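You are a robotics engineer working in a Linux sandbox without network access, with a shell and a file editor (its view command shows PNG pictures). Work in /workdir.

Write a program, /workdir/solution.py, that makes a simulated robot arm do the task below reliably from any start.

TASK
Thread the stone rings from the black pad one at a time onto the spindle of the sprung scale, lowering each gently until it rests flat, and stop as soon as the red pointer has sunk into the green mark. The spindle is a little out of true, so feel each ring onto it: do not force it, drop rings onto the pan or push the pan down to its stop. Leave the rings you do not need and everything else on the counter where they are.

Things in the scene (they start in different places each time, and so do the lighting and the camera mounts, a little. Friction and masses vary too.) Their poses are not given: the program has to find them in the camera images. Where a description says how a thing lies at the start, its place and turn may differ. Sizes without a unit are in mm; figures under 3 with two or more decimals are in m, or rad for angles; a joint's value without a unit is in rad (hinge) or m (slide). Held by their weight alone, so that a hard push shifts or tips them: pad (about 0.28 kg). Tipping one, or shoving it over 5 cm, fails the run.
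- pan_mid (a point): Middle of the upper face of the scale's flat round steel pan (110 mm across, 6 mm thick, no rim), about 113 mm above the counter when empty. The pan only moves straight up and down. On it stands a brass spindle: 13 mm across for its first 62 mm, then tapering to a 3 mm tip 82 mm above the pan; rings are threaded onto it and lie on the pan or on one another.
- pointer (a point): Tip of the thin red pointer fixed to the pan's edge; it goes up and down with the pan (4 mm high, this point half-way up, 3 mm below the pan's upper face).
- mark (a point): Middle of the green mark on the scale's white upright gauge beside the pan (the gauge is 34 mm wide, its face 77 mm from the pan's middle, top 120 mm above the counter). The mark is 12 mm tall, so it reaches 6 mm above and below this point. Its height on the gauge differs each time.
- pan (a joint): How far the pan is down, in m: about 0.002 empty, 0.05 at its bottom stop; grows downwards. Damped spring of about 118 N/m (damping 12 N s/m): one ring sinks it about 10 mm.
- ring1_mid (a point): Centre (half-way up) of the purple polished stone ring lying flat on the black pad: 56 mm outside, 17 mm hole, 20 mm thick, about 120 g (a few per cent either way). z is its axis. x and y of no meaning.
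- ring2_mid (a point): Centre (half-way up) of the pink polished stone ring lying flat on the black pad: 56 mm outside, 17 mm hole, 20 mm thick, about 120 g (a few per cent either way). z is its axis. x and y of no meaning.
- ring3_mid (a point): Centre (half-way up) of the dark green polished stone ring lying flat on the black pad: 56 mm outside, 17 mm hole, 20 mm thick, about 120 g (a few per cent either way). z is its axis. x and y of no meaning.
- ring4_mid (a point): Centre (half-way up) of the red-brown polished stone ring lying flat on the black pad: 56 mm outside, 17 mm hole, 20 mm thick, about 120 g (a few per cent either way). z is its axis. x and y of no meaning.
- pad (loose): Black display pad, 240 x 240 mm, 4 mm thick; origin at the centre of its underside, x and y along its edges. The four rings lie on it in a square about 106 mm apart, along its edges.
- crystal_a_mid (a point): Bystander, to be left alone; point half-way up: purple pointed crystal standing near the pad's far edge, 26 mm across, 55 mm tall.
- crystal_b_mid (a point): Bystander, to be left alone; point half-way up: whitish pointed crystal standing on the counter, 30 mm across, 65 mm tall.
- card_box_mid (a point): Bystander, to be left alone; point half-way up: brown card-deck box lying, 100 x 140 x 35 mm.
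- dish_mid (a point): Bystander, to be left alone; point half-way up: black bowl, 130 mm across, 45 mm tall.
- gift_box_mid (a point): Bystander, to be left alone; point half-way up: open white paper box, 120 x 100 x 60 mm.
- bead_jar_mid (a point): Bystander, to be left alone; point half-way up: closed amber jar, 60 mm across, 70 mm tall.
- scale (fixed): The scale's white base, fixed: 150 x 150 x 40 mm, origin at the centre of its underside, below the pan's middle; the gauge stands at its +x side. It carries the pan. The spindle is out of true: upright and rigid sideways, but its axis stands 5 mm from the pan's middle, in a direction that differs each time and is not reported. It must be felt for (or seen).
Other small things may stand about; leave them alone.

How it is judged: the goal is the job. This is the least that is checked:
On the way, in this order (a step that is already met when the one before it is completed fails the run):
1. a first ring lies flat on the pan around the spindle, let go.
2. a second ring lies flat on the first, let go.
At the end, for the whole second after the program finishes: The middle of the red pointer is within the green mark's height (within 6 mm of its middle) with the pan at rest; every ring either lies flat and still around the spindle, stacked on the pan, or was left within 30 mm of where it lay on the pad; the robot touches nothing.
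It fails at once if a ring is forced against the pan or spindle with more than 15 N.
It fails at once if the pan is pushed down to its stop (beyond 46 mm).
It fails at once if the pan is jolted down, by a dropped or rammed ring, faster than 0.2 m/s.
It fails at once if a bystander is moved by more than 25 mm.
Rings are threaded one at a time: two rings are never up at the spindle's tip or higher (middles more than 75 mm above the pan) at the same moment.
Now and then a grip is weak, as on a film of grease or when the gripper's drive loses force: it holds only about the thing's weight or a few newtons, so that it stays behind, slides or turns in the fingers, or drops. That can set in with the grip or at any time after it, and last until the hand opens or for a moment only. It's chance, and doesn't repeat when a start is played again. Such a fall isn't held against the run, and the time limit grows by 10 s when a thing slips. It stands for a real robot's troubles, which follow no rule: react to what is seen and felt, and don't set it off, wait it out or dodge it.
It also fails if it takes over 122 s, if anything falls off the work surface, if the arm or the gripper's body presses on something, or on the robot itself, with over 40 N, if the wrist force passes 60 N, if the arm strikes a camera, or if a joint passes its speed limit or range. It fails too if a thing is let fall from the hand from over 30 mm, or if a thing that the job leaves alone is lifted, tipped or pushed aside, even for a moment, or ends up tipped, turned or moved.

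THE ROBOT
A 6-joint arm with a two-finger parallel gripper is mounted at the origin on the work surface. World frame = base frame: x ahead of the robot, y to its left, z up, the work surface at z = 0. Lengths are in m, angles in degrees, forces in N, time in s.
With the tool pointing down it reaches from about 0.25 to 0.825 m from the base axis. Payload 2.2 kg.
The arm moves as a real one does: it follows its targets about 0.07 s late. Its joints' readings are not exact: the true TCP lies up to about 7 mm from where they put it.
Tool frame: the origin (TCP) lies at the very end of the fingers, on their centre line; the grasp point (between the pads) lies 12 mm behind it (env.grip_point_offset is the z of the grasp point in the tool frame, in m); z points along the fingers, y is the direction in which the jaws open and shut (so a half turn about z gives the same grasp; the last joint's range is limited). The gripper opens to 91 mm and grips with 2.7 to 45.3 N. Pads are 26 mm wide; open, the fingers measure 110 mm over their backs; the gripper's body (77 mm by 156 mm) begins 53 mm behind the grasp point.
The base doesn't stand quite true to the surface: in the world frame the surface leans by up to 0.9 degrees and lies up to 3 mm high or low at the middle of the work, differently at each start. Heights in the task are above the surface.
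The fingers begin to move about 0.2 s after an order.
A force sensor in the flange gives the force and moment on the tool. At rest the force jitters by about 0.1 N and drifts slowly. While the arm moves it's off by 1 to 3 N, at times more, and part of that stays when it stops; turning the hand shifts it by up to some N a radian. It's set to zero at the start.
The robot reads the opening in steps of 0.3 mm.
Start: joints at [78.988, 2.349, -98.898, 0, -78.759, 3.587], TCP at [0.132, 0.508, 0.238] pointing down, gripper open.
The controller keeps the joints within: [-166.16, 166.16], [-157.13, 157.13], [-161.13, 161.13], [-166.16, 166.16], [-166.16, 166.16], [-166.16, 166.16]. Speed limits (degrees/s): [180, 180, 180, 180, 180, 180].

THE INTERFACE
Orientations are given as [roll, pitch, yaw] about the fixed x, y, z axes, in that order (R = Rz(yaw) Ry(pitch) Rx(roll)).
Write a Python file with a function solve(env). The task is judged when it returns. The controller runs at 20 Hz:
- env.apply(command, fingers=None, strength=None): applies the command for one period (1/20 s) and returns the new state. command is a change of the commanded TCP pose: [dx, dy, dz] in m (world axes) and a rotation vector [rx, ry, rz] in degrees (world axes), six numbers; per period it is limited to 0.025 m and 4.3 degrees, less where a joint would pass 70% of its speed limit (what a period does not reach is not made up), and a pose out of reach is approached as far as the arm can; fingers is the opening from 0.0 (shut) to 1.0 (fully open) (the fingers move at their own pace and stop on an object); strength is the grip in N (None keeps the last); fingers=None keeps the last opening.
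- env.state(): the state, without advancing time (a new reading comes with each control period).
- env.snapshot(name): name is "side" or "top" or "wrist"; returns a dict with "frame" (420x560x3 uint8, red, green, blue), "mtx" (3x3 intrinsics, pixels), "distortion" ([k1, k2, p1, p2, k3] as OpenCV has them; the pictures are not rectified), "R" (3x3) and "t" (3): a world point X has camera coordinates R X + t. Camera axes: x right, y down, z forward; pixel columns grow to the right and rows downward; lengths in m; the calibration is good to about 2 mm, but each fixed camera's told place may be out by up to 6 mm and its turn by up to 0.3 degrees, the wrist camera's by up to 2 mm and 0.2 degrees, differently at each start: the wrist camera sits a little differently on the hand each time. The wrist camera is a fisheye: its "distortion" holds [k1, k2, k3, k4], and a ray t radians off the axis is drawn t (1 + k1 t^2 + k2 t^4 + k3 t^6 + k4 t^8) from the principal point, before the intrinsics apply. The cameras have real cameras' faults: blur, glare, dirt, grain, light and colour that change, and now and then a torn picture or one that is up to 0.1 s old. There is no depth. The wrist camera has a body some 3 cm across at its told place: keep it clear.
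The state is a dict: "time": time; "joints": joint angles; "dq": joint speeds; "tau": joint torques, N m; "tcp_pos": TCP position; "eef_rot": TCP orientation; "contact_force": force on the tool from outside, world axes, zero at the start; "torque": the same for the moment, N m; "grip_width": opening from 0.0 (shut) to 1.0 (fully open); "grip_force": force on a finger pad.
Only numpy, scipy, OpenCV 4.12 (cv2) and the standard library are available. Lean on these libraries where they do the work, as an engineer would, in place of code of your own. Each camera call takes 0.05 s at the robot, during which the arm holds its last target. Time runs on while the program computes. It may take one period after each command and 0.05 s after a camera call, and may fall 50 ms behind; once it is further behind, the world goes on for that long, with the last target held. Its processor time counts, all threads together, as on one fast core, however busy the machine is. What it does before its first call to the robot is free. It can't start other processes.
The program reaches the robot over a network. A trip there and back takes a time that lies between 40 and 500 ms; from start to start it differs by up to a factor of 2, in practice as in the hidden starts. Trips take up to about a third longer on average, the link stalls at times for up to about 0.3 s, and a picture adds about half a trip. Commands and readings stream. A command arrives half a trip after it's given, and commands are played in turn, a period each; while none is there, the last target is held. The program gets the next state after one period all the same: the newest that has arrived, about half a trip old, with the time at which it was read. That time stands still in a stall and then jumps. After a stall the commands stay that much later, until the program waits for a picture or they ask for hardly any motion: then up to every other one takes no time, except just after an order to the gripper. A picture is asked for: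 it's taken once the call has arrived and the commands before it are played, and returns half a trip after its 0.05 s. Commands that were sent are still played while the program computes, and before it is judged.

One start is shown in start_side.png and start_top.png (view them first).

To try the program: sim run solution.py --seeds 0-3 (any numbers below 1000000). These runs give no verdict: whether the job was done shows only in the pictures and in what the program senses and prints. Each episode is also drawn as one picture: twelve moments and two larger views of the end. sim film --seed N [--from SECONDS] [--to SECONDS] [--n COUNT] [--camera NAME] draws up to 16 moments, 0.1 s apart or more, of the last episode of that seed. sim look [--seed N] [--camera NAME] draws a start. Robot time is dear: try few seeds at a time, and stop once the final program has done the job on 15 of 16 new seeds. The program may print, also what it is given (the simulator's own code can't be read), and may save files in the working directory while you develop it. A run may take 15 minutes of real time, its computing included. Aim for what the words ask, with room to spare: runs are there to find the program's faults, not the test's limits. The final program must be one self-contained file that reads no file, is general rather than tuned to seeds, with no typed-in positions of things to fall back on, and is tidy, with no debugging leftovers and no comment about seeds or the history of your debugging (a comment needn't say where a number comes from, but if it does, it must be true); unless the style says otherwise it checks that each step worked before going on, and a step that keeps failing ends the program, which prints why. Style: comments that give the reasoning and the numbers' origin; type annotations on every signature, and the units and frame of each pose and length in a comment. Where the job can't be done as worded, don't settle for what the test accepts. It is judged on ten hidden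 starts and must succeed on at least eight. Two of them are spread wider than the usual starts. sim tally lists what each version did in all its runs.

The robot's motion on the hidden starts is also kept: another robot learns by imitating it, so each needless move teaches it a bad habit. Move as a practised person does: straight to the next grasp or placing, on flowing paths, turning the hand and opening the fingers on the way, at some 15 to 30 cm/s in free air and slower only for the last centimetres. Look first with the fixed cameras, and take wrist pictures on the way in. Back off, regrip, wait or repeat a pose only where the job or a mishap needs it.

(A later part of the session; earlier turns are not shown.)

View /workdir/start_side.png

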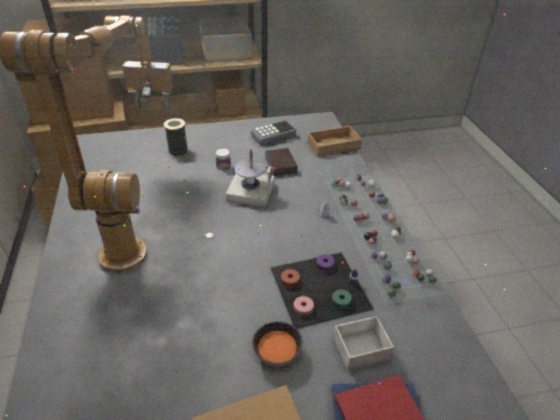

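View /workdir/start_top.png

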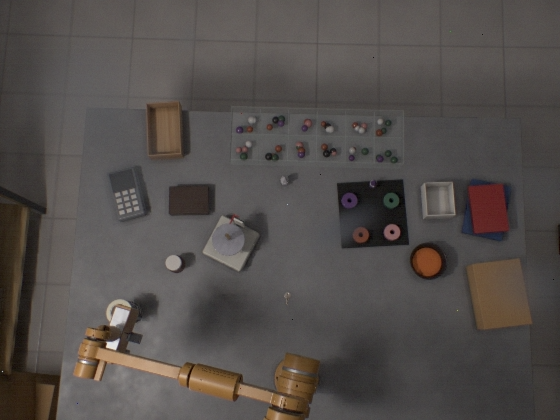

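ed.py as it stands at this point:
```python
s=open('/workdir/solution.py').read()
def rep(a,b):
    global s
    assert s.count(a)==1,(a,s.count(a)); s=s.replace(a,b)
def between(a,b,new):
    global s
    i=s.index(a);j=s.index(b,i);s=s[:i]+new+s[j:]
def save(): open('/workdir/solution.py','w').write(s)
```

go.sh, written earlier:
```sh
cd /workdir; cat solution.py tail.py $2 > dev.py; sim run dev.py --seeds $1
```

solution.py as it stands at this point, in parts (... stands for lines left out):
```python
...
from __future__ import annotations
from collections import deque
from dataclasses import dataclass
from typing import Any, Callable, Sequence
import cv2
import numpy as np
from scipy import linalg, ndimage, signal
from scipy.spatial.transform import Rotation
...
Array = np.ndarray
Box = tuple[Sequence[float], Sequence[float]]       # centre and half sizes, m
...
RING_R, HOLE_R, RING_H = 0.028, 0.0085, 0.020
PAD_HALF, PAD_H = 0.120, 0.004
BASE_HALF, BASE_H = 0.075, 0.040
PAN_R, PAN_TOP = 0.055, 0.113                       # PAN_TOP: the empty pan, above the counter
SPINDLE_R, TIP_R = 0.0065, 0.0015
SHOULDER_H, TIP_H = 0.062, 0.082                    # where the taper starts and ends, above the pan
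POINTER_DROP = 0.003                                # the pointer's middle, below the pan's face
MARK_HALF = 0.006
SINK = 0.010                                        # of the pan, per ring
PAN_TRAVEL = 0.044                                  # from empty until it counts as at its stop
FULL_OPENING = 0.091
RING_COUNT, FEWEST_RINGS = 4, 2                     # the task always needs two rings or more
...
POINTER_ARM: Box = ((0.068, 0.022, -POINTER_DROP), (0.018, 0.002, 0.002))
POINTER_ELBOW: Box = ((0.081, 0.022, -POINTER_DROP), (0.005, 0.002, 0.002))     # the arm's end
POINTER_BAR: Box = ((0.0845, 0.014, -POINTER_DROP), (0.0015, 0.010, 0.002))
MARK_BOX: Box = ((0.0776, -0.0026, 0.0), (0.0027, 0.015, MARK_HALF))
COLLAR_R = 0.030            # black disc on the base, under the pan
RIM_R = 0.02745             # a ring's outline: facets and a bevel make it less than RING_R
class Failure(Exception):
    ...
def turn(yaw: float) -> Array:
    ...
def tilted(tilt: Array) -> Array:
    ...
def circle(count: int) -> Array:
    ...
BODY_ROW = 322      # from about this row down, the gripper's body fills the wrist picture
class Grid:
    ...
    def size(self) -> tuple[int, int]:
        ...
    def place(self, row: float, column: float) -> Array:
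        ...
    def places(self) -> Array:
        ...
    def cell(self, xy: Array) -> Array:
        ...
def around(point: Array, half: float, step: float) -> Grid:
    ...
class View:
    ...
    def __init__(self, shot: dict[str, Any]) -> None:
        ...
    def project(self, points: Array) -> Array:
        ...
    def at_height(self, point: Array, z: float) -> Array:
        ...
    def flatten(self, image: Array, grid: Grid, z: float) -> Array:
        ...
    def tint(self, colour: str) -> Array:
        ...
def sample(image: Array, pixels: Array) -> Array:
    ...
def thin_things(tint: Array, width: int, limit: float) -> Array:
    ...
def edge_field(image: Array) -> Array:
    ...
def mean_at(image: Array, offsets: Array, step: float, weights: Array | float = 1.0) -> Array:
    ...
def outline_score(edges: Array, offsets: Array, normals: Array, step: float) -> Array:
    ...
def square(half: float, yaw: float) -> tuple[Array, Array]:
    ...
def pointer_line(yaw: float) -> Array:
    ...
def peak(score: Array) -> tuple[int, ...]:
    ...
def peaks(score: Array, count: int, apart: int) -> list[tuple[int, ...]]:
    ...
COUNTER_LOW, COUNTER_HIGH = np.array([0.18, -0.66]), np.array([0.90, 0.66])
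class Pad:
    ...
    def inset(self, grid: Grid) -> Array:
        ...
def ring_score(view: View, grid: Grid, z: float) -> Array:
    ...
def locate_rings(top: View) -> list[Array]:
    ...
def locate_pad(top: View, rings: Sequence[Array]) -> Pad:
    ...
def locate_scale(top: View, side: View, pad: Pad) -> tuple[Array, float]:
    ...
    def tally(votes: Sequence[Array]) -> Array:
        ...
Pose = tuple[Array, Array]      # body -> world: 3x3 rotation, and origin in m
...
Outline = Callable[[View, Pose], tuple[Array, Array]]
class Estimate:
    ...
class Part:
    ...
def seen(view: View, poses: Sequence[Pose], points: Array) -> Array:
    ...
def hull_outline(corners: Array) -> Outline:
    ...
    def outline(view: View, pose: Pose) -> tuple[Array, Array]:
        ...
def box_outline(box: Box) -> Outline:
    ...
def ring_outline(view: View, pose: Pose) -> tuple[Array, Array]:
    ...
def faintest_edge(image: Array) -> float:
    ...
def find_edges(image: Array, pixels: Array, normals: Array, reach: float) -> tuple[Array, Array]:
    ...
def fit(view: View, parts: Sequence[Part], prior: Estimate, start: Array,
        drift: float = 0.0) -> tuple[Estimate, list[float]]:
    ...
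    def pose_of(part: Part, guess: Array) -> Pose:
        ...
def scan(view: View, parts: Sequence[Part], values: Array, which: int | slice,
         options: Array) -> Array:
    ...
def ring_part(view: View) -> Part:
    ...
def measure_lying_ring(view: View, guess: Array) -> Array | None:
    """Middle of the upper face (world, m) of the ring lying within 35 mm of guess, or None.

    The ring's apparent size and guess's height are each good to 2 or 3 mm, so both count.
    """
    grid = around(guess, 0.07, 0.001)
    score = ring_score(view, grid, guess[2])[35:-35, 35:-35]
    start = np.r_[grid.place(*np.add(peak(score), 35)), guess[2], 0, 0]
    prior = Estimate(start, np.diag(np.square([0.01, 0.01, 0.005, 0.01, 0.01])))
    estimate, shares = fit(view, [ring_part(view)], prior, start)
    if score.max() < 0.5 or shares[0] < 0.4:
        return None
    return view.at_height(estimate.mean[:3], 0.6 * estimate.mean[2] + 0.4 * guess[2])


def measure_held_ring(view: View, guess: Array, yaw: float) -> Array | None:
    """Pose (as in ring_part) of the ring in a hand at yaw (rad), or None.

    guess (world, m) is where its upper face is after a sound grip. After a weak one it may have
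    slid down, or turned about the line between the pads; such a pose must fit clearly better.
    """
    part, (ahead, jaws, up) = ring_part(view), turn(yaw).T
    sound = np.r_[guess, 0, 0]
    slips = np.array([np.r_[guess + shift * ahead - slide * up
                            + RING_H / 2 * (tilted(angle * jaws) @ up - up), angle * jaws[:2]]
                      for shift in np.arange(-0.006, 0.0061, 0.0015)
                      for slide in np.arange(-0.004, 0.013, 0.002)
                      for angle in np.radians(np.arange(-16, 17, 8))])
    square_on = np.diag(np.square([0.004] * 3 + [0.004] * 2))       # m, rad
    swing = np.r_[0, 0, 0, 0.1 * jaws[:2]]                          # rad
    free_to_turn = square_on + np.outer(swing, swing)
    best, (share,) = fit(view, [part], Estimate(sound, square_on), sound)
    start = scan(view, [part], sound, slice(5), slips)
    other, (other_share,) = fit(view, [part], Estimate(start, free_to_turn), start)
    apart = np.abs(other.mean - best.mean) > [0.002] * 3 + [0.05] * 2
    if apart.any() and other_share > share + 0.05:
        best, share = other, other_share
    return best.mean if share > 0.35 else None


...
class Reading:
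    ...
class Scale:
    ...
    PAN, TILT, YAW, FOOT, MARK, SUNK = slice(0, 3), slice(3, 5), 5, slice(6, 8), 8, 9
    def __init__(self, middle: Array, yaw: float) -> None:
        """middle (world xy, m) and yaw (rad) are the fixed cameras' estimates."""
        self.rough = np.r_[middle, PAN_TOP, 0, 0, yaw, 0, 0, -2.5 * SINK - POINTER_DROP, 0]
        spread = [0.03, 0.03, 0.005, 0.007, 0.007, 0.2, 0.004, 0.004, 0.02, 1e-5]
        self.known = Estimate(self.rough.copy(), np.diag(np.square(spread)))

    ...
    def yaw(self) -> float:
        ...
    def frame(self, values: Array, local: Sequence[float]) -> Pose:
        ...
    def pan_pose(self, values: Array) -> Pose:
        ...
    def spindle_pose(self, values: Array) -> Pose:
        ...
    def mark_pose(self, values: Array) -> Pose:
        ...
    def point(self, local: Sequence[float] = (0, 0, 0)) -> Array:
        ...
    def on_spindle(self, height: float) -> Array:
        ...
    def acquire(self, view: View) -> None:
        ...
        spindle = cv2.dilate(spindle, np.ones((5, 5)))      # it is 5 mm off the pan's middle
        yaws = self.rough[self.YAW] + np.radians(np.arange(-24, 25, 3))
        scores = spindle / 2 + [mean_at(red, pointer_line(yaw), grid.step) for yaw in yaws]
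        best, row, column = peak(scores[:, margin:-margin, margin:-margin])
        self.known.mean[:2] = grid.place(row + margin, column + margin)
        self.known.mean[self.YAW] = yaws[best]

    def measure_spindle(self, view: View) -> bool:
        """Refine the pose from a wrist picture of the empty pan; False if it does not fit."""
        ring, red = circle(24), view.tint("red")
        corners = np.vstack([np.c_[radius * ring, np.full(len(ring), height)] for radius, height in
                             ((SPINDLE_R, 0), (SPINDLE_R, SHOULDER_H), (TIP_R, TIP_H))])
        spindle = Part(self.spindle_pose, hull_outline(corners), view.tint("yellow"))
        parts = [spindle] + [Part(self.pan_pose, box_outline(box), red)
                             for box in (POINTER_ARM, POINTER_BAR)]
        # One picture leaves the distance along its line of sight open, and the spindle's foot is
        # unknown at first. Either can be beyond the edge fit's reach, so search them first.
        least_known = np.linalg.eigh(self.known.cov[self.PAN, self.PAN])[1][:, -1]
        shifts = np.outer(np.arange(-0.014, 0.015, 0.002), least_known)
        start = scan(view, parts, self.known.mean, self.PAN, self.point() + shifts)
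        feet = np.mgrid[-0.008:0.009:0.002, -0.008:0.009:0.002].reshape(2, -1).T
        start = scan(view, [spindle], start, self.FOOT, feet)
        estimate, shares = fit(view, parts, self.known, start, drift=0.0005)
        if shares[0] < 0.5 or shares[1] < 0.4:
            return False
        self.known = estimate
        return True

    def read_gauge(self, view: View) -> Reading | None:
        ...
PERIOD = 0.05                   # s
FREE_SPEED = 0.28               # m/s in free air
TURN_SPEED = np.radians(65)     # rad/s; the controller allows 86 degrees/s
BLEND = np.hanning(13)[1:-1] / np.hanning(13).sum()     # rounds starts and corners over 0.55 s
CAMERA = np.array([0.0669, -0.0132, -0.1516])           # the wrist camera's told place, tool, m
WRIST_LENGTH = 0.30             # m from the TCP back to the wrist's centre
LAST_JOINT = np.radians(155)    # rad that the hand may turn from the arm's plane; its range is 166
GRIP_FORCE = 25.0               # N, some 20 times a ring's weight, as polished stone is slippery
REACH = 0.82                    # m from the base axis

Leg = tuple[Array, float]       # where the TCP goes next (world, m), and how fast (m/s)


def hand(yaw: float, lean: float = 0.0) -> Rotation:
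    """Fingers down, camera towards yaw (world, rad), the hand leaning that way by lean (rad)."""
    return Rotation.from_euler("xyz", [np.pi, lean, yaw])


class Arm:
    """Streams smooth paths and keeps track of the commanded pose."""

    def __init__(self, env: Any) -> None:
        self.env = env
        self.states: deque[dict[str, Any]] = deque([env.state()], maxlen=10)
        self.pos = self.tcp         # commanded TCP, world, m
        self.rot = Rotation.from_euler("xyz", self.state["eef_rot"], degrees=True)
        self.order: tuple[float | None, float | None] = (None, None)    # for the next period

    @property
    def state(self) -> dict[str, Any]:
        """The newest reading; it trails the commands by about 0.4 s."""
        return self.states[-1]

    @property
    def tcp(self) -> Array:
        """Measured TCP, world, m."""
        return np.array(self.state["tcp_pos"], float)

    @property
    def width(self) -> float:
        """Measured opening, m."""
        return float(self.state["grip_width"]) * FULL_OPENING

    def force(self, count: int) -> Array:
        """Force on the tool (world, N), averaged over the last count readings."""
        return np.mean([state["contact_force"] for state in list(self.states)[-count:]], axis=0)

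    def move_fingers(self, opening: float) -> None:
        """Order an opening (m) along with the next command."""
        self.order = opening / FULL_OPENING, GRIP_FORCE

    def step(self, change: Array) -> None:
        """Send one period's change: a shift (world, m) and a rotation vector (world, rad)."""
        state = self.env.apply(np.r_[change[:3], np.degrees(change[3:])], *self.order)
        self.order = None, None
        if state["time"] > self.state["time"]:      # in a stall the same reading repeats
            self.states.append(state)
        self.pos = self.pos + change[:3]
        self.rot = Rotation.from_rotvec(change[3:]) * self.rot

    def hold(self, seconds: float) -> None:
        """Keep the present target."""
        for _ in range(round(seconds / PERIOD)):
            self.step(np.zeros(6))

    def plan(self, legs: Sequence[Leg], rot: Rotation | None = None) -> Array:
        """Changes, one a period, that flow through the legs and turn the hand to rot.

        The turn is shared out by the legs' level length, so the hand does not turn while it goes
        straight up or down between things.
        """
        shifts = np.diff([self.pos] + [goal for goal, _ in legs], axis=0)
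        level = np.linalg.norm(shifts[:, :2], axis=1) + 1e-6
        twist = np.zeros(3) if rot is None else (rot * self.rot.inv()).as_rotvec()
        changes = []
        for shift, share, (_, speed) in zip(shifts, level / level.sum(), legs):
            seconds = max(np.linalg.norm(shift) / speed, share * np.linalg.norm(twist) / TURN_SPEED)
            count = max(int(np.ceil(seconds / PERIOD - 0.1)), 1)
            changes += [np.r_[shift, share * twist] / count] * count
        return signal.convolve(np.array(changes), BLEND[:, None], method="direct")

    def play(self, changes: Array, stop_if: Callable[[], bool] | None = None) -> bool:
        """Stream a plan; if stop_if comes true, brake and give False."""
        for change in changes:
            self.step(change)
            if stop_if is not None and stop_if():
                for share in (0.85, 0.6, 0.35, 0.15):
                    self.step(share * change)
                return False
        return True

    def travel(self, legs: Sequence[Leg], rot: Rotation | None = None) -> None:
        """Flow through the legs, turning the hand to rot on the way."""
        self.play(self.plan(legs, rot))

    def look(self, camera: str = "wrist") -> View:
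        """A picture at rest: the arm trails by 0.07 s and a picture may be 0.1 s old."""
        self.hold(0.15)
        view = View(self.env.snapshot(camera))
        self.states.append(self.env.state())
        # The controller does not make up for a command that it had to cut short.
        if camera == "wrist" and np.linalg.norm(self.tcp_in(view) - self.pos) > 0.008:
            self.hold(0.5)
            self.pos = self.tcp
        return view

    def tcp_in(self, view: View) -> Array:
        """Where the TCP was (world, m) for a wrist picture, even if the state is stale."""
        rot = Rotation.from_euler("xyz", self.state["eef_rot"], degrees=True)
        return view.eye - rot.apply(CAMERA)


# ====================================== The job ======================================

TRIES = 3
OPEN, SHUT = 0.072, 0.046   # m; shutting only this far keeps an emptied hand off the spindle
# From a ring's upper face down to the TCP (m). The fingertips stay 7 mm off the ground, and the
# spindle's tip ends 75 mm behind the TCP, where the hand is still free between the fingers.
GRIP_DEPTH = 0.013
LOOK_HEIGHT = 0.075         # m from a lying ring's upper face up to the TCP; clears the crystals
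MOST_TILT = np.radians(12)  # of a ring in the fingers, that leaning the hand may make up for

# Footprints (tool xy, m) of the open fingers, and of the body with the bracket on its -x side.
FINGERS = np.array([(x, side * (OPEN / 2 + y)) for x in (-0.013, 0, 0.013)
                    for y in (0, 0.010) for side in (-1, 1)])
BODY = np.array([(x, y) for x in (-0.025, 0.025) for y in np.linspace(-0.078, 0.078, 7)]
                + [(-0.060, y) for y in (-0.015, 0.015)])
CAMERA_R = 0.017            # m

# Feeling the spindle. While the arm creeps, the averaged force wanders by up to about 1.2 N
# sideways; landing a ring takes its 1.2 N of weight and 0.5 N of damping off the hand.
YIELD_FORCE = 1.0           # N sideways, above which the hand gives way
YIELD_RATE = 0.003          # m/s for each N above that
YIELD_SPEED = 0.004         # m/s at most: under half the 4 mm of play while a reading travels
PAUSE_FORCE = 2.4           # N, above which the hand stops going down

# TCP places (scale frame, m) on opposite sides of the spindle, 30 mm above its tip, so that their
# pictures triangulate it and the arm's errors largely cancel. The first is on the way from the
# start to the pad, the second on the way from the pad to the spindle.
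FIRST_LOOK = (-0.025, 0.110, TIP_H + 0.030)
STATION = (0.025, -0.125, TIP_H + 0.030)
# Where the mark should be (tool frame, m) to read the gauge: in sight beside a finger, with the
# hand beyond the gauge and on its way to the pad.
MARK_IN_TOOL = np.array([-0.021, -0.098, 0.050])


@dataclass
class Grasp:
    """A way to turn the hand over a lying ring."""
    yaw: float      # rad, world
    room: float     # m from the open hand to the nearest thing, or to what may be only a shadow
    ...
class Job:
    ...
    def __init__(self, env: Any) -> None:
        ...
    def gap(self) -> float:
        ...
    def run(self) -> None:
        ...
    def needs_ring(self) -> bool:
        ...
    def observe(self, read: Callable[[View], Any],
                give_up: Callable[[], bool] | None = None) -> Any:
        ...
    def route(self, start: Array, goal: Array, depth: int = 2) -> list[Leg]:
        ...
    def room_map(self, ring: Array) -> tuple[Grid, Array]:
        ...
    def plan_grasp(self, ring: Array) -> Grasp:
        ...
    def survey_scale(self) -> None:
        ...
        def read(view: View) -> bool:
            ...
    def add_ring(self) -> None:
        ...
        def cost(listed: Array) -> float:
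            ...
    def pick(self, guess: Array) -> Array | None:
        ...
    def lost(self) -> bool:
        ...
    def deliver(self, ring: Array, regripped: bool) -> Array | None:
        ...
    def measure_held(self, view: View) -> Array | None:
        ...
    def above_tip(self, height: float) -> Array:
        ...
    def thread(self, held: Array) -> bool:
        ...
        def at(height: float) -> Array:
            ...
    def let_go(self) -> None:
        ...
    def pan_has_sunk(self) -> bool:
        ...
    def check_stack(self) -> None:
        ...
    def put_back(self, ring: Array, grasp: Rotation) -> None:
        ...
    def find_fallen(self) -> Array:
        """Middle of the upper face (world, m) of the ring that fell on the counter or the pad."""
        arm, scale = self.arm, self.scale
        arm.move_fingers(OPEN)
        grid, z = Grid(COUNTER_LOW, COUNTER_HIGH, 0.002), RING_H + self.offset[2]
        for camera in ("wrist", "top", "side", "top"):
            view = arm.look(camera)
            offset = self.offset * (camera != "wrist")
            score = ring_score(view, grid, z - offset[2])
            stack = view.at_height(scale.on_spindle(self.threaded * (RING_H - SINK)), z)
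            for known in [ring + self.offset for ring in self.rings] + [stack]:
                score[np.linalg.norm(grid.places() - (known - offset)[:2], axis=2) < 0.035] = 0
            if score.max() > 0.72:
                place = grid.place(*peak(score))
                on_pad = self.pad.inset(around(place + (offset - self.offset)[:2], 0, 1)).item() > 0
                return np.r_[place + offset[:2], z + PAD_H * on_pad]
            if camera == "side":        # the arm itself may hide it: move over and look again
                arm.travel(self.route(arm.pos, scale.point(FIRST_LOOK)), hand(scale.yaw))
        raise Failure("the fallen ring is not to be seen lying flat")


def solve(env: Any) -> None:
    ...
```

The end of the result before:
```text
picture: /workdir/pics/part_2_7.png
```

```bash
cd /workdir && cat shares.py; python shares.py | tail -30; python -m pyflakes solution.py 2>&1 | head; python - <<'EOF'
import ast,re
src=open('/workdir/solution.py').read();t=ast.parse(src)
for n in ast.walk(t):
    if isinstance(n,ast.FunctionDef):
        miss=[a.arg for a in n.args.args if a.annotation is None and a.arg!='self']
        if miss or n.returns is None: print('annot',n.name,miss)
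        if len(re.findall(r'\b'+n.name+r'\b',src))<2: print('unused',n.name)
for n in t.body:
    if isinstance(n,ast.Assign):
        for x in ast.walk(n.targets[0]):
            if isinstance(x,ast.Name) and len(re.findall(r'\b'+x.id+r'\b',src))<2: print('unused',x.id)
EOF
```

```text
import solution as S,sys
from solution import *
from geo import *
_fit=S.fit;last=[]
def fit2(*a,**k):
    e,sh=_fit(*a,**k);last.append(np.round(sh,2).tolist());return e,sh
S.fit=fit2
for f in (sorted(glob.glob('data/run_*')) if len(sys.argv)<2 else [f'data/run_{k}.pkl' for k in sys.argv[1:]]):
    r=pickle.load(open(f,'rb'));sh=r['shots'];sc=Scale(np.zeros(2),0);done=set();o={'lying':[],'held':[],'none':[],'spindle':[]}
    F=[x for x in r['fits'] if len(x['mean'])==10 and x['sd'][9]<1e-4]
    sc.known=Estimate(F[0]['mean'].copy(),np.diag(np.square([.01,.01,.01,.007,.007,.1,.004,.004,.02,1e-5])))
    for x in F: sc.measure_spindle(View(sh[x['shot']]));o['spindle'].append(last[-1])
    for i,s in enumerate(sh):
        if s['name']!='wrist': continue
        v=View(s);X=[x for x in r['fits'] if x['shot']==i and len(x['mean'])==5];st=s['state']
        if X and X[0]['mean'][2]<.1:
            m=measure_lying_ring(v,X[0]['start'][:3]);o['lying'].append((last[-1][0],m is not None))
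        elif abs(abs(st['eef_rot'][0])-180)<2 and abs(st['eef_rot'][1])<2:
            tcp=v.eye-Rot.from_euler('xyz',st['eef_rot'],degrees=True).apply(CAMERA)
            m=measure_held_ring(v,tcp+[0,0,.013],np.radians(st['eef_rot'][2]));o['held' if st['grip_force']>5 else 'none'].append((last[-2][0],last[-1][0]))
    print(f[9:14],o)
12209 {'lying': [(0.83, True), (0.8, True)], 'held': [(0.75, 0.73), (0.72, 0.71)], 'none': [(0.0, 0.0)], 'spindle': [[0.97, 0.96, 0.9], [0.85, 0.81, 0.63]]}
19417 {'lying': [(0.74, True), (0.77, True), (0.84, True)], 'held': [(0.35, 0.73), (0.68, 0.71)], 'none': [(0.03, 0.03), (0.12, 0.13), (0.13, 0.15), (0.16, 0.18), (0.14, 0.21)], 'spindle': [[0.99, 0.97, 0.9], [0.99, 0.81, 0.89], [1.0, 0.83, 0.84]]}
23218 {'lying': [(0.94, True), (0.96, True), (0.95, True)], 'held': [(0.73, 0.71), (0.65, 0.43)], 'none': [(0.12, 0.28)], 'spindle': [[0.93, 0.97, 0.9], [0.9, 0.77, 0.87]]}
33596 {'lying': [(0.81, True), (0.8, True)], 'held': [(0.73, 0.78), (0.74, 0.75)], 'none': [(0.09, 0.07)], 'spindle': [[1.0, 0.97, 0.85], [0.86, 0.77, 0.89]]}
36604 {'lying': [(0.9, True), (0.84, True), (0.85, True), (0.84, True), (0.92, True)], 'held': [(0.35, 0.77), (0.77, 0.78), (0.64, 0.79), (0.63, 0.7)], 'none': [(0.08, 0.2), (0.72, 0.76)], 'spindle': [[0.97, 0.96, 0.82], [0.86, 0.93, 0.87]]}
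41380 {'lying': [(0.82, True), (0.8, True), (0.8, True), (0.86, True)], 'held': [(0.72, 0.71), (0.49, 0.78), (0.72, 0.76)], 'none': [(0.06, 0.1), (0.22, 0.25), (0.26, 0.3), (0.04, 0.07)], 'spindle': [[0.95, 0.97, 0.87], [0.72, 0.94, 0.68], [0.77, 0.9, 0.82]]}
52138 {'lying': [(0.77, True), (0.79, True)], 'held': [(0.66, 0.71), (0.7, 0.76)], 'none': [(0.02, 0.01)], 'spindle': [[1.0, 0.97, 0.87], [0.86, 0.86, 0.79]]}
53209 {'lying': [(0.86, True), (0.73, True), (0.77, True), (0.88, True)], 'held': [(0.79, 0.8), (0.79, 0.77), (0.68, 0.71)], 'none': [(0.05, 0.07)], 'spindle': [[0.91, 0.97, 0.87], [0.95, 0.82, 0.9]]}
54089 {'lying': [(0.83, True), (0.86, True), (0.79, True)], 'held': [(0.81, 0.8), (0.76, 0.41), (0.8, 0.77)], 'none': [(0.05, 0.04)], 'spindle': [[0.89, 0.97, 0.88], [0.76, 0.81, 0.84]]}
64854 {'lying': [(0.87, True), (0.83, True), (0.92, True)], 'held': [(0.8, 0.86), (0.86, 0.85), (0.69, 0.7), (0.64, 0.66)], 'none': [(0.05, 0.05)], 'spindle': [[0.95, 0.96, 0.85], [0.91, 0.87, 0.82], [0.93, 0.88, 0.82]]}
71913 {'lying': [(0.76, True), (0.81, True)], 'held': [(0.73, 0.76), (0.76, 0.8)], 'none': [(0.16, 0.13)], 'spindle': [[0.94, 0.96, 0.9], [0.97, 0.84, 0.79]]}
72725 {'lying': [(0.75, True), (0.77, True)], 'held': [(0.73, 0.7), (0.71, 0.55)], 'none': [(0.06, 0.11)], 'spindle': [[0.94, 0.96, 0.88], [1.0, 0.81, 0.89]]}
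85955 {'lying': [(0.76, True), (0.75, True)], 'held': [(0.73, 0.73), (0.81, 0.8)], 'none': [(0.05, 0.06)], 'spindle': [[1.0, 0.96, 0.87], [0.95, 0.87, 0.79]]}
96349 {'lying': [(0.72, True), (0.77, True), (0.76, True)], 'held': [(0.84, 0.46), (0.75, 0.54), (0.82, 0.53)], 'none': [(0.09, 0.04)], 'spindle': [[0.92, 0.96, 0.85], [0.88, 0.83, 0.87]]}
```

```bash
cd /workdir && cat > e.py <<'EOF'
from ed import *
rep("    if score.max() < 0.5 or shares[0] < 0.4:\n","    if score.max() < 0.5 or shares[0] < 0.4:    # a lying ring's outline fits by 0.7 or more\n")
rep("    return best.mean if share > 0.35 else None\n","    return best.mean if share > 0.35 else None      # a held ring fits by about 0.7, none by 0.1\n")
rep("        if shares[0] < 0.5 or shares[1] < 0.4:\n","        if shares[0] < 0.5 or shares[1] < 0.4:      # both are 0.7 or more in a clear picture\n")
rep("        spread = [0.03,","        # Standard errors (m, rad) of the fixed cameras, the counter's lean and the spindle's offset.\n        spread = [0.03,".replace("Standard errors (m, rad) of the fixed cameras, the counter's lean and the spindle's offset.","Standard errors (m, rad): the fixed cameras', the counter's lean, the spindle's offset."))
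rep("            if score.max() > 0.72:\n","            if score.max() > 0.72:      # more than a disc without a hole can score\n")
rep("REACH = 0.82                    # m from the base axis","REACH = 0.82                    # m from the base axis; the arm's limit is 0.825")
rep("# m from the open hand to the nearest thing, or to what may be only a shadow","# m from the open hand to the nearest thing, known or only seen")
rep("""    def measure_spindle(self, view: View) -> bool:""","""    def measure_spindle(self, view: View) -> bool:""")
save()
EOF
python e.py; awk 'length>100{print FILENAME": "FNR": "length}' solution.py; md5sum solution.py; sim run solution.py --seeds 100-103
```

```text
8c5b49a2fee37d8537de0a49dcdcef7e  solution.py
seed 100: ran (33.62 s, 0.85 s of it while the program computed)
  peaks (forces smoothed over 0.04 s; joint_speed as a share of its limit): {'wrist_N': 2.18, 'joint_speed': 0.17}
  printed:
    ring 1 is on: the pointer is +10.7 mm from the mark's middle
    ring 2 is on: the pointer is +1.1 mm from the mark's middle
seed 101: ran (33.72 s, 0.82 s of it while the program computed)
  peaks (forces smoothed over 0.04 s; joint_speed as a share of its limit): {'wrist_N': 1.98, 'joint_speed': 0.28}
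  printed:
    ring 1 is on: the pointer is +10.6 mm from the mark's middle
    ring 2 is on: the pointer is +0.7 mm from the mark's middle
seed 102: ran (31.0 s, 0.81 s of it while the program computed)
  peaks (forces smoothed over 0.04 s; joint_speed as a share of its limit): {'wrist_N': 2.04, 'joint_speed': 0.18}
  printed:
    ring 1 is on: the pointer is +8.8 mm from the mark's middle
    ring 2 is on: the pointer is -1.0 mm from the mark's middle
seed 103: ran (45.98 s, 0.82 s of it while the program computed)
  peaks (forces smoothed over 0.04 s; joint_speed as a share of its limit): {'wrist_N': 2.49, 'joint_speed': 0.34}
  printed:
    ring 1 is on: the pointer is +17.0 mm from the mark's middle
    ring 2 is on: the pointer is +7.9 mm from the mark's middle
    ring 3 is on: the pointer is -2.6 mm from the mark's middle
seed 100 drawn, picture: /workdir/pics/film_49_100.png
seed 101 drawn, picture: /workdir/pics/film_49_101.png
seed 102 drawn, picture: /workdir/pics/film_49_102.png
seed 103 drawn, picture: /workdir/pics/film_49_103.png
4 run
```

```bash
cd /workdir && cat > ends.py <<'EOF'
import sys,cv2,glob,numpy as np,os
rows=[]
for s in sys.argv[1:]:
    f=max(glob.glob(f'pics/film_*_{s}.png'),key=os.path.getmtime);im=cv2.imread(f)
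    w=cv2.resize(im[675+170:675+340,90:330],None,fx=2.5,fy=2.5,interpolation=cv2.INTER_CUBIC)
    t=cv2.resize(im[675+90:675+345,680:1140],None,fx=425/255,fy=425/255,interpolation=cv2.INTER_CUBIC)
    s_=cv2.resize(im[450+20:450+190,900+60:1200-30],None,fx=2.5,fy=2.5,interpolation=cv2.INTER_CUBIC)
    r=np.hstack([w,t,s_]);cv2.putText(r,s,(5,25),0,.9,(0,255,255),2);rows.append(r)
cv2.imwrite('m1.png',np.vstack(rows))
EOF
python ends.py 100 101 102 103
```

View /workdir/m1.png

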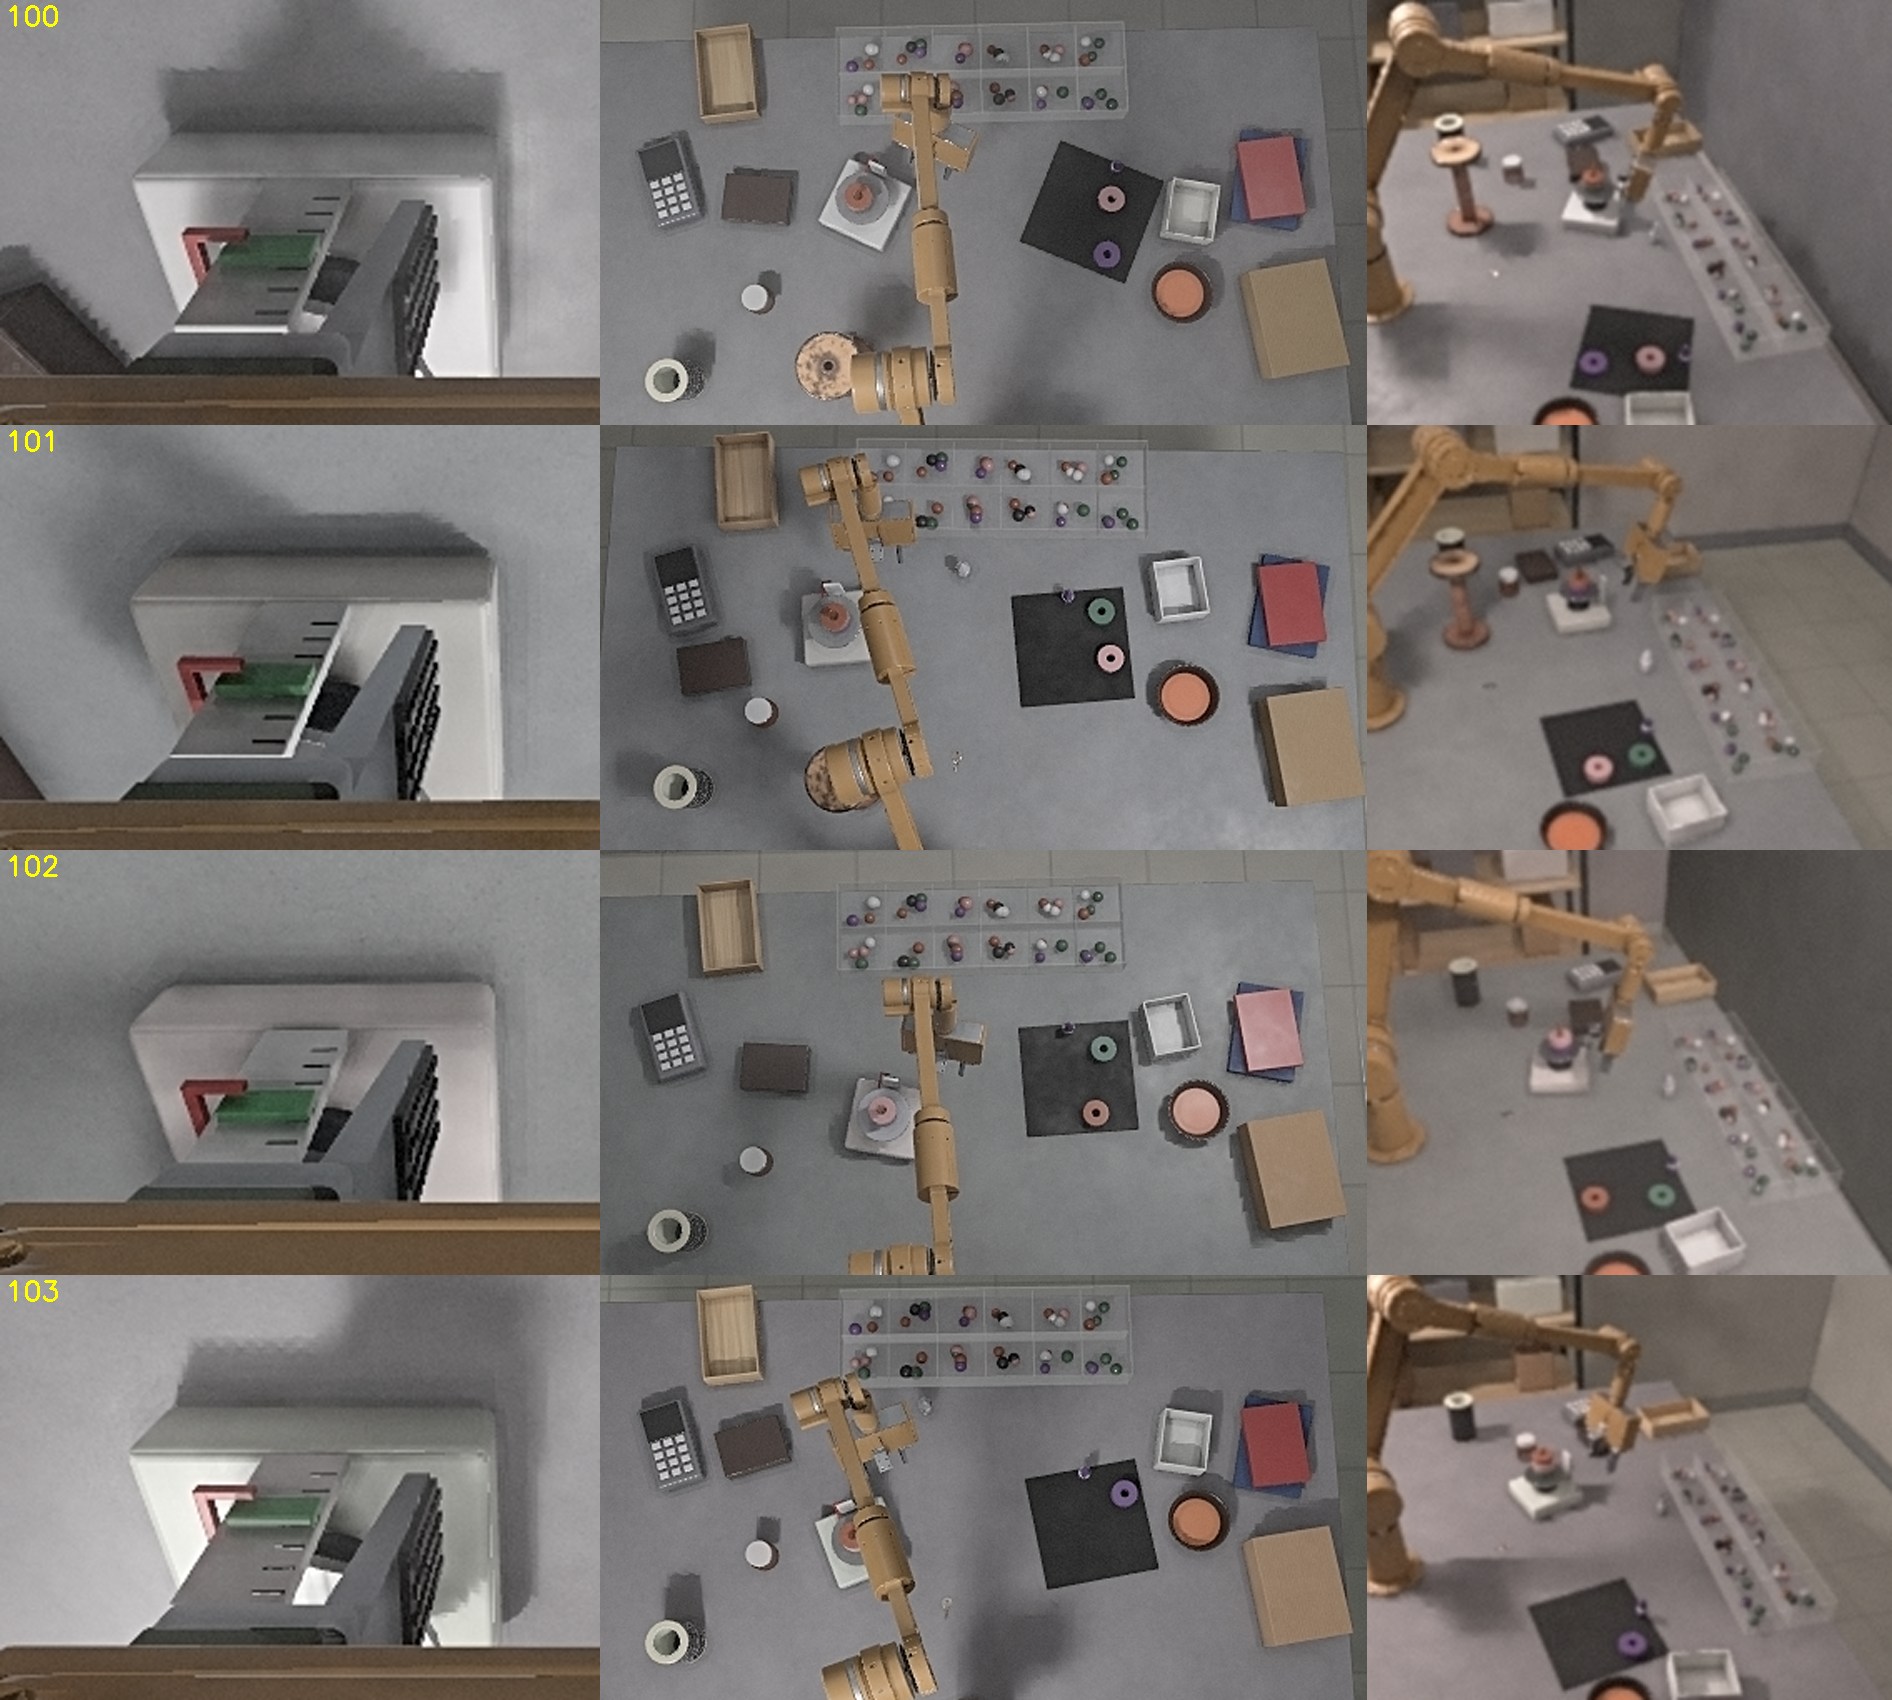

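```bash
cd /workdir && sim run solution.py --seeds 104-107 | grep -v drawn; python ends.py 104 105 106 107
```

View /workdir/m1.png

```text
seed 104: ran (30.11 s, 0.88 s of it while the program computed)
  peaks (forces smoothed over 0.04 s; joint_speed as a share of its limit): {'wrist_N': 2.75, 'joint_speed': 0.25}
  printed:
    ring 1 is on: the pointer is +11.8 mm from the mark's middle
    ring 2 is on: the pointer is +2.1 mm from the mark's middle
seed 105: ran (29.72 s, 0.85 s of it while the program computed)
  peaks (forces smoothed over 0.04 s; joint_speed as a share of its limit): {'wrist_N': 1.92, 'joint_speed': 0.31}
  printed:
    ring 1 is on: the pointer is +9.5 mm from the mark's middle
    ring 2 is on: the pointer is -0.1 mm from the mark's middle
seed 106: ran (31.54 s, 0.82 s of it while the program computed)
  peaks (forces smoothed over 0.04 s; joint_speed as a share of its limit): {'wrist_N': 2.14, 'joint_speed': 0.29}
  printed:
    ring 1 is on: the pointer is +7.8 mm from the mark's middle
    ring 2 is on: the pointer is -2.1 mm from the mark's middle
seed 107: ran (47.07 s, 0.93 s of it while the program computed)
  peaks (forces smoothed over 0.04 s; joint_speed as a share of its limit): {'wrist_N': 2.52, 'joint_speed': 0.33}
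  printed:
    ring 1 is on: the pointer is +10.2 mm from the mark's middle
    ring 2 is on: the pointer is +6.2 mm from the mark's middle
    ring 3 is on: the pointer is -2.2 mm from the mark's middle
4 run
```

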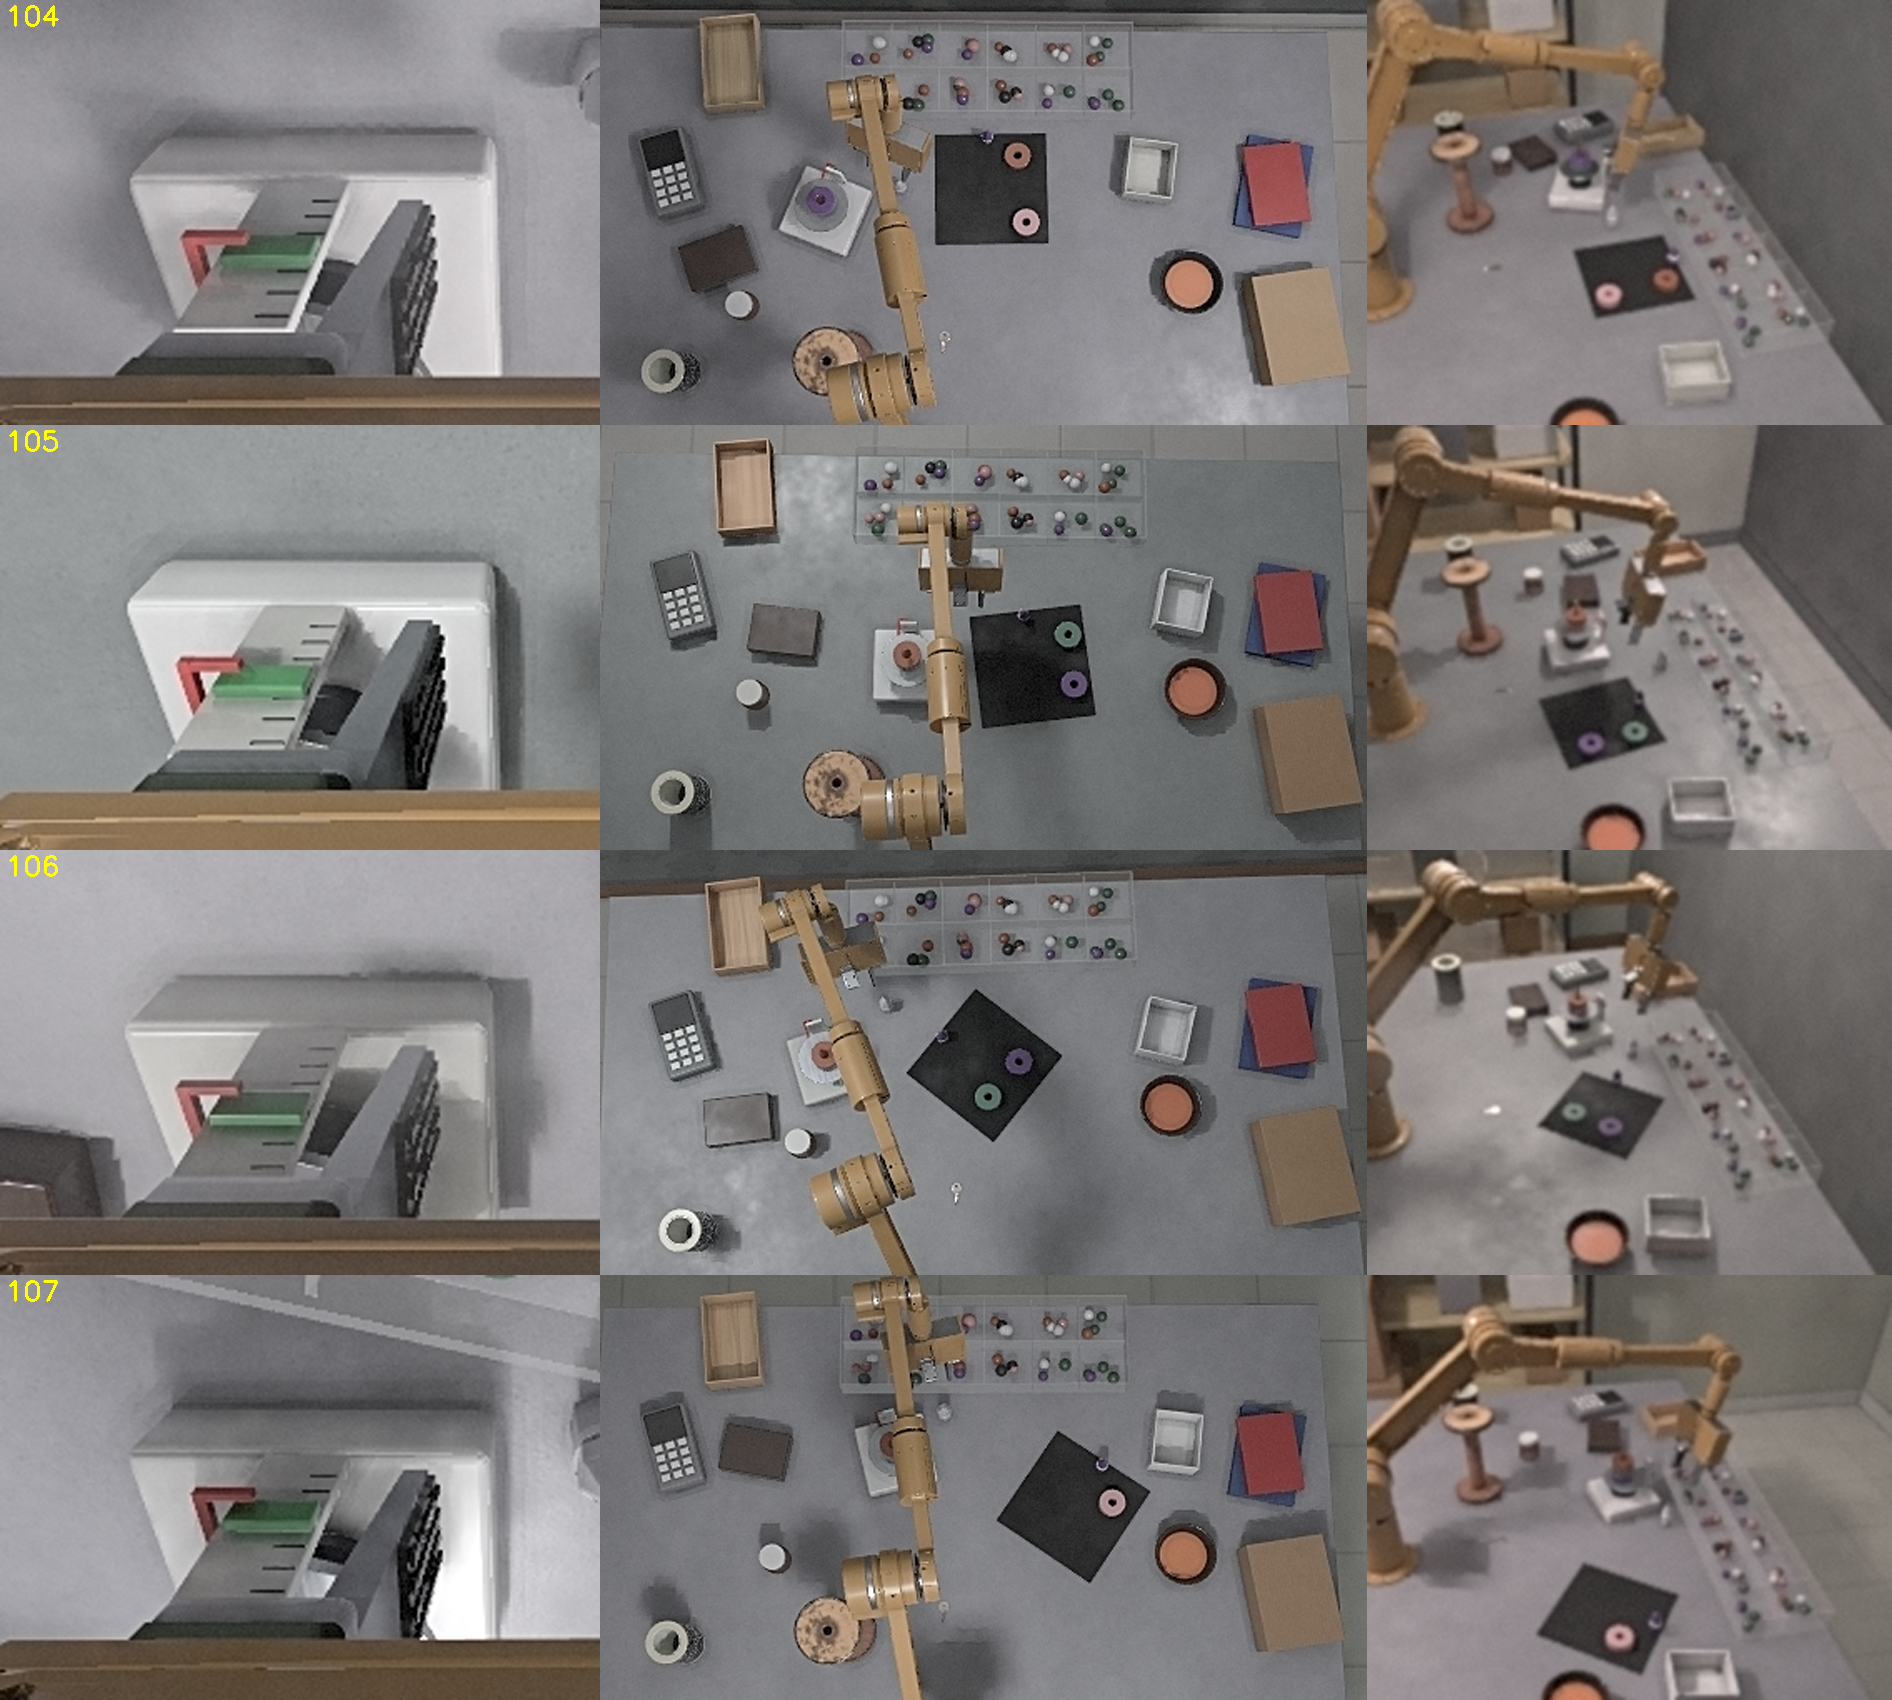

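```bash
cd /workdir && cat > rd.py <<'EOF'

_rg=Scale.read_gauge
def _rg2(self,view):
    r=_rg(self,view); f=_fits[-1]
    print('  gauge',None if r is None else np.round(np.array([r.sunk,r.gap,r.error])*1e3,1),np.round(f['shares'],2),'mark %.1f'%(f['mean'][8]*1e3)); return r
Scale.read_gauge=_rg2
EOF
sh go.sh 107 rd.py; cat regauge2.py; cat show.py
```

```text
seed 107: ran (47.15 s, 0.97 s of it while the program computed)
  peaks (forces smoothed over 0.04 s; joint_speed as a share of its limit): {'wrist_N': 2.51, 'joint_speed': 0.33}
  printed:
      gauge [-0.8 30.4  1.5] [0.78 0.79 0.92] mark -32.6
      gauge [ 8.3 17.   0.6] [0.78 0.65 0.59] mark -28.4
    ring 1 is on: the pointer is +17.0 mm from the mark's middle
      gauge [10.1 14.6  1.5] [0.9  0.78 0.88] mark -27.7
      gauge [18.4  7.1  2. ] [0.81 0.71 0.35] mark -28.5
    ring 2 is on: the pointer is +6.7 mm from the mark's middle
      gauge [18.8 10.6  1.5] [0.83 0.83 0.88] mark -32.4
      gauge [28.  -1.7  0.6] [0.74 0.79 0.63] mark -29.4
    ring 3 is on: the pointer is -1.7 mm from the mark's middle
    rec 90178
seed 107 drawn, picture: /workdir/pics/film_54_107.png
1 run
import sys
import solution as S
from solution import *
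from geo import *
_fit=S.fit;last={}
def fit2(view,parts,prior,start,drift=0.):
    e,sh=_fit(view,parts,prior,start,drift);last.update(e=e,sh=sh,parts=parts);return e,sh
S.fit=fit2
for f in (sorted(glob.glob('data/run_*')) if len(sys.argv)<2 else [f'data/run_{k}.pkl' for k in sys.argv[1:]]):
    r=pickle.load(open(f,'rb'));sc=Scale(np.zeros(2),0);sh=r['shots']
    F=[x for x in r['fits'] if len(x['mean'])==10 and x['sd'][9]<1e-4]
    if len(F)<2: continue
    sc.known=Estimate(F[0]['mean'].copy(),np.diag(np.square([.01,.01,.01,.007,.007,.1,.004,.004,.02,1e-5])))
    assert sc.measure_spindle(View(sh[F[0]['shot']])) and sc.measure_spindle(View(sh[F[-1]['shot']]))
    print(f[9:14])
    for i,s in enumerate(sh):
        if i<F[-1]['shot'] or s['name']!='wrist' or s.get('tag')=='over': continue
        v=View(s);e=(v.eye-sc.point())@turn(sc.yaw)
        if not(e[0]>.07 and abs(e[1])<.15 and (e[2]>.24 or e[0]>.15) and s['state']['tcp_pos'][2]>.11): continue
        g=sc.read_gauge(v);m=last['e'].mean;n=round(m[9]/.01);gap=-m[9]-.003-m[8]
        print('   %s tan %.2f n=%d sunk-10n %5.1f gap0 %5.1f %s %s'%('B' if e[0]<.11 else 'G',(e[0]-.077)/(e[2]+.028),n,m[9]*1e3-10*n,gap*1e3+10*n,np.round(last['sh'],2),'' if g else 'REJ'))
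import sys
from geo import *;from mosaic import *
k=sys.argv[1];r=pickle.load(open(f'data/run_{k}.pkl','rb'));ims=[]
for i,s in enumerate(r['shots']):
    if s['name']!='wrist' and i<2: continue
    f=s['frame'][:345,:,::-1];im=cv2.resize(cv2.convertScaleAbs(f,alpha=220/np.percentile(f,97)),None,fx=1.15,fy=1.15,interpolation=cv2.INTER_CUBIC)
    for F in r['fits']:
        if F['shot']==i:
            m=F['mean'].copy()
            if len(m)==5: m[:3]-=s['state']['tcp_pos'] if abs(m[2]-s['state']['tcp_pos'][2])<.03 else 0
            print(i,'%.1f'%s['state']['time'],(m*1000).round(1),np.round(F['shares'],2))
            for u in np.vstack(F['pts'])[::2]: cv2.circle(im,tuple(((u+.5)*1.15-.5).round().astype(int).tolist()),0,(255,255,0))
    cv2.putText(im,'%d t=%.1f'%(i,s['state']['time']),(5,20),0,.6,(0,0,255),2);ims.append(im)
cv2.imwrite('m1.png',mosaic(ims,3))
log=r['log'];t=[s['time'] for s in log]
plot([(t,[s[k] for s in log],k) for k in ['contact_force','tcp_pos','grip_width','grip_force']],'m2.png',W=1900,H=260)
```

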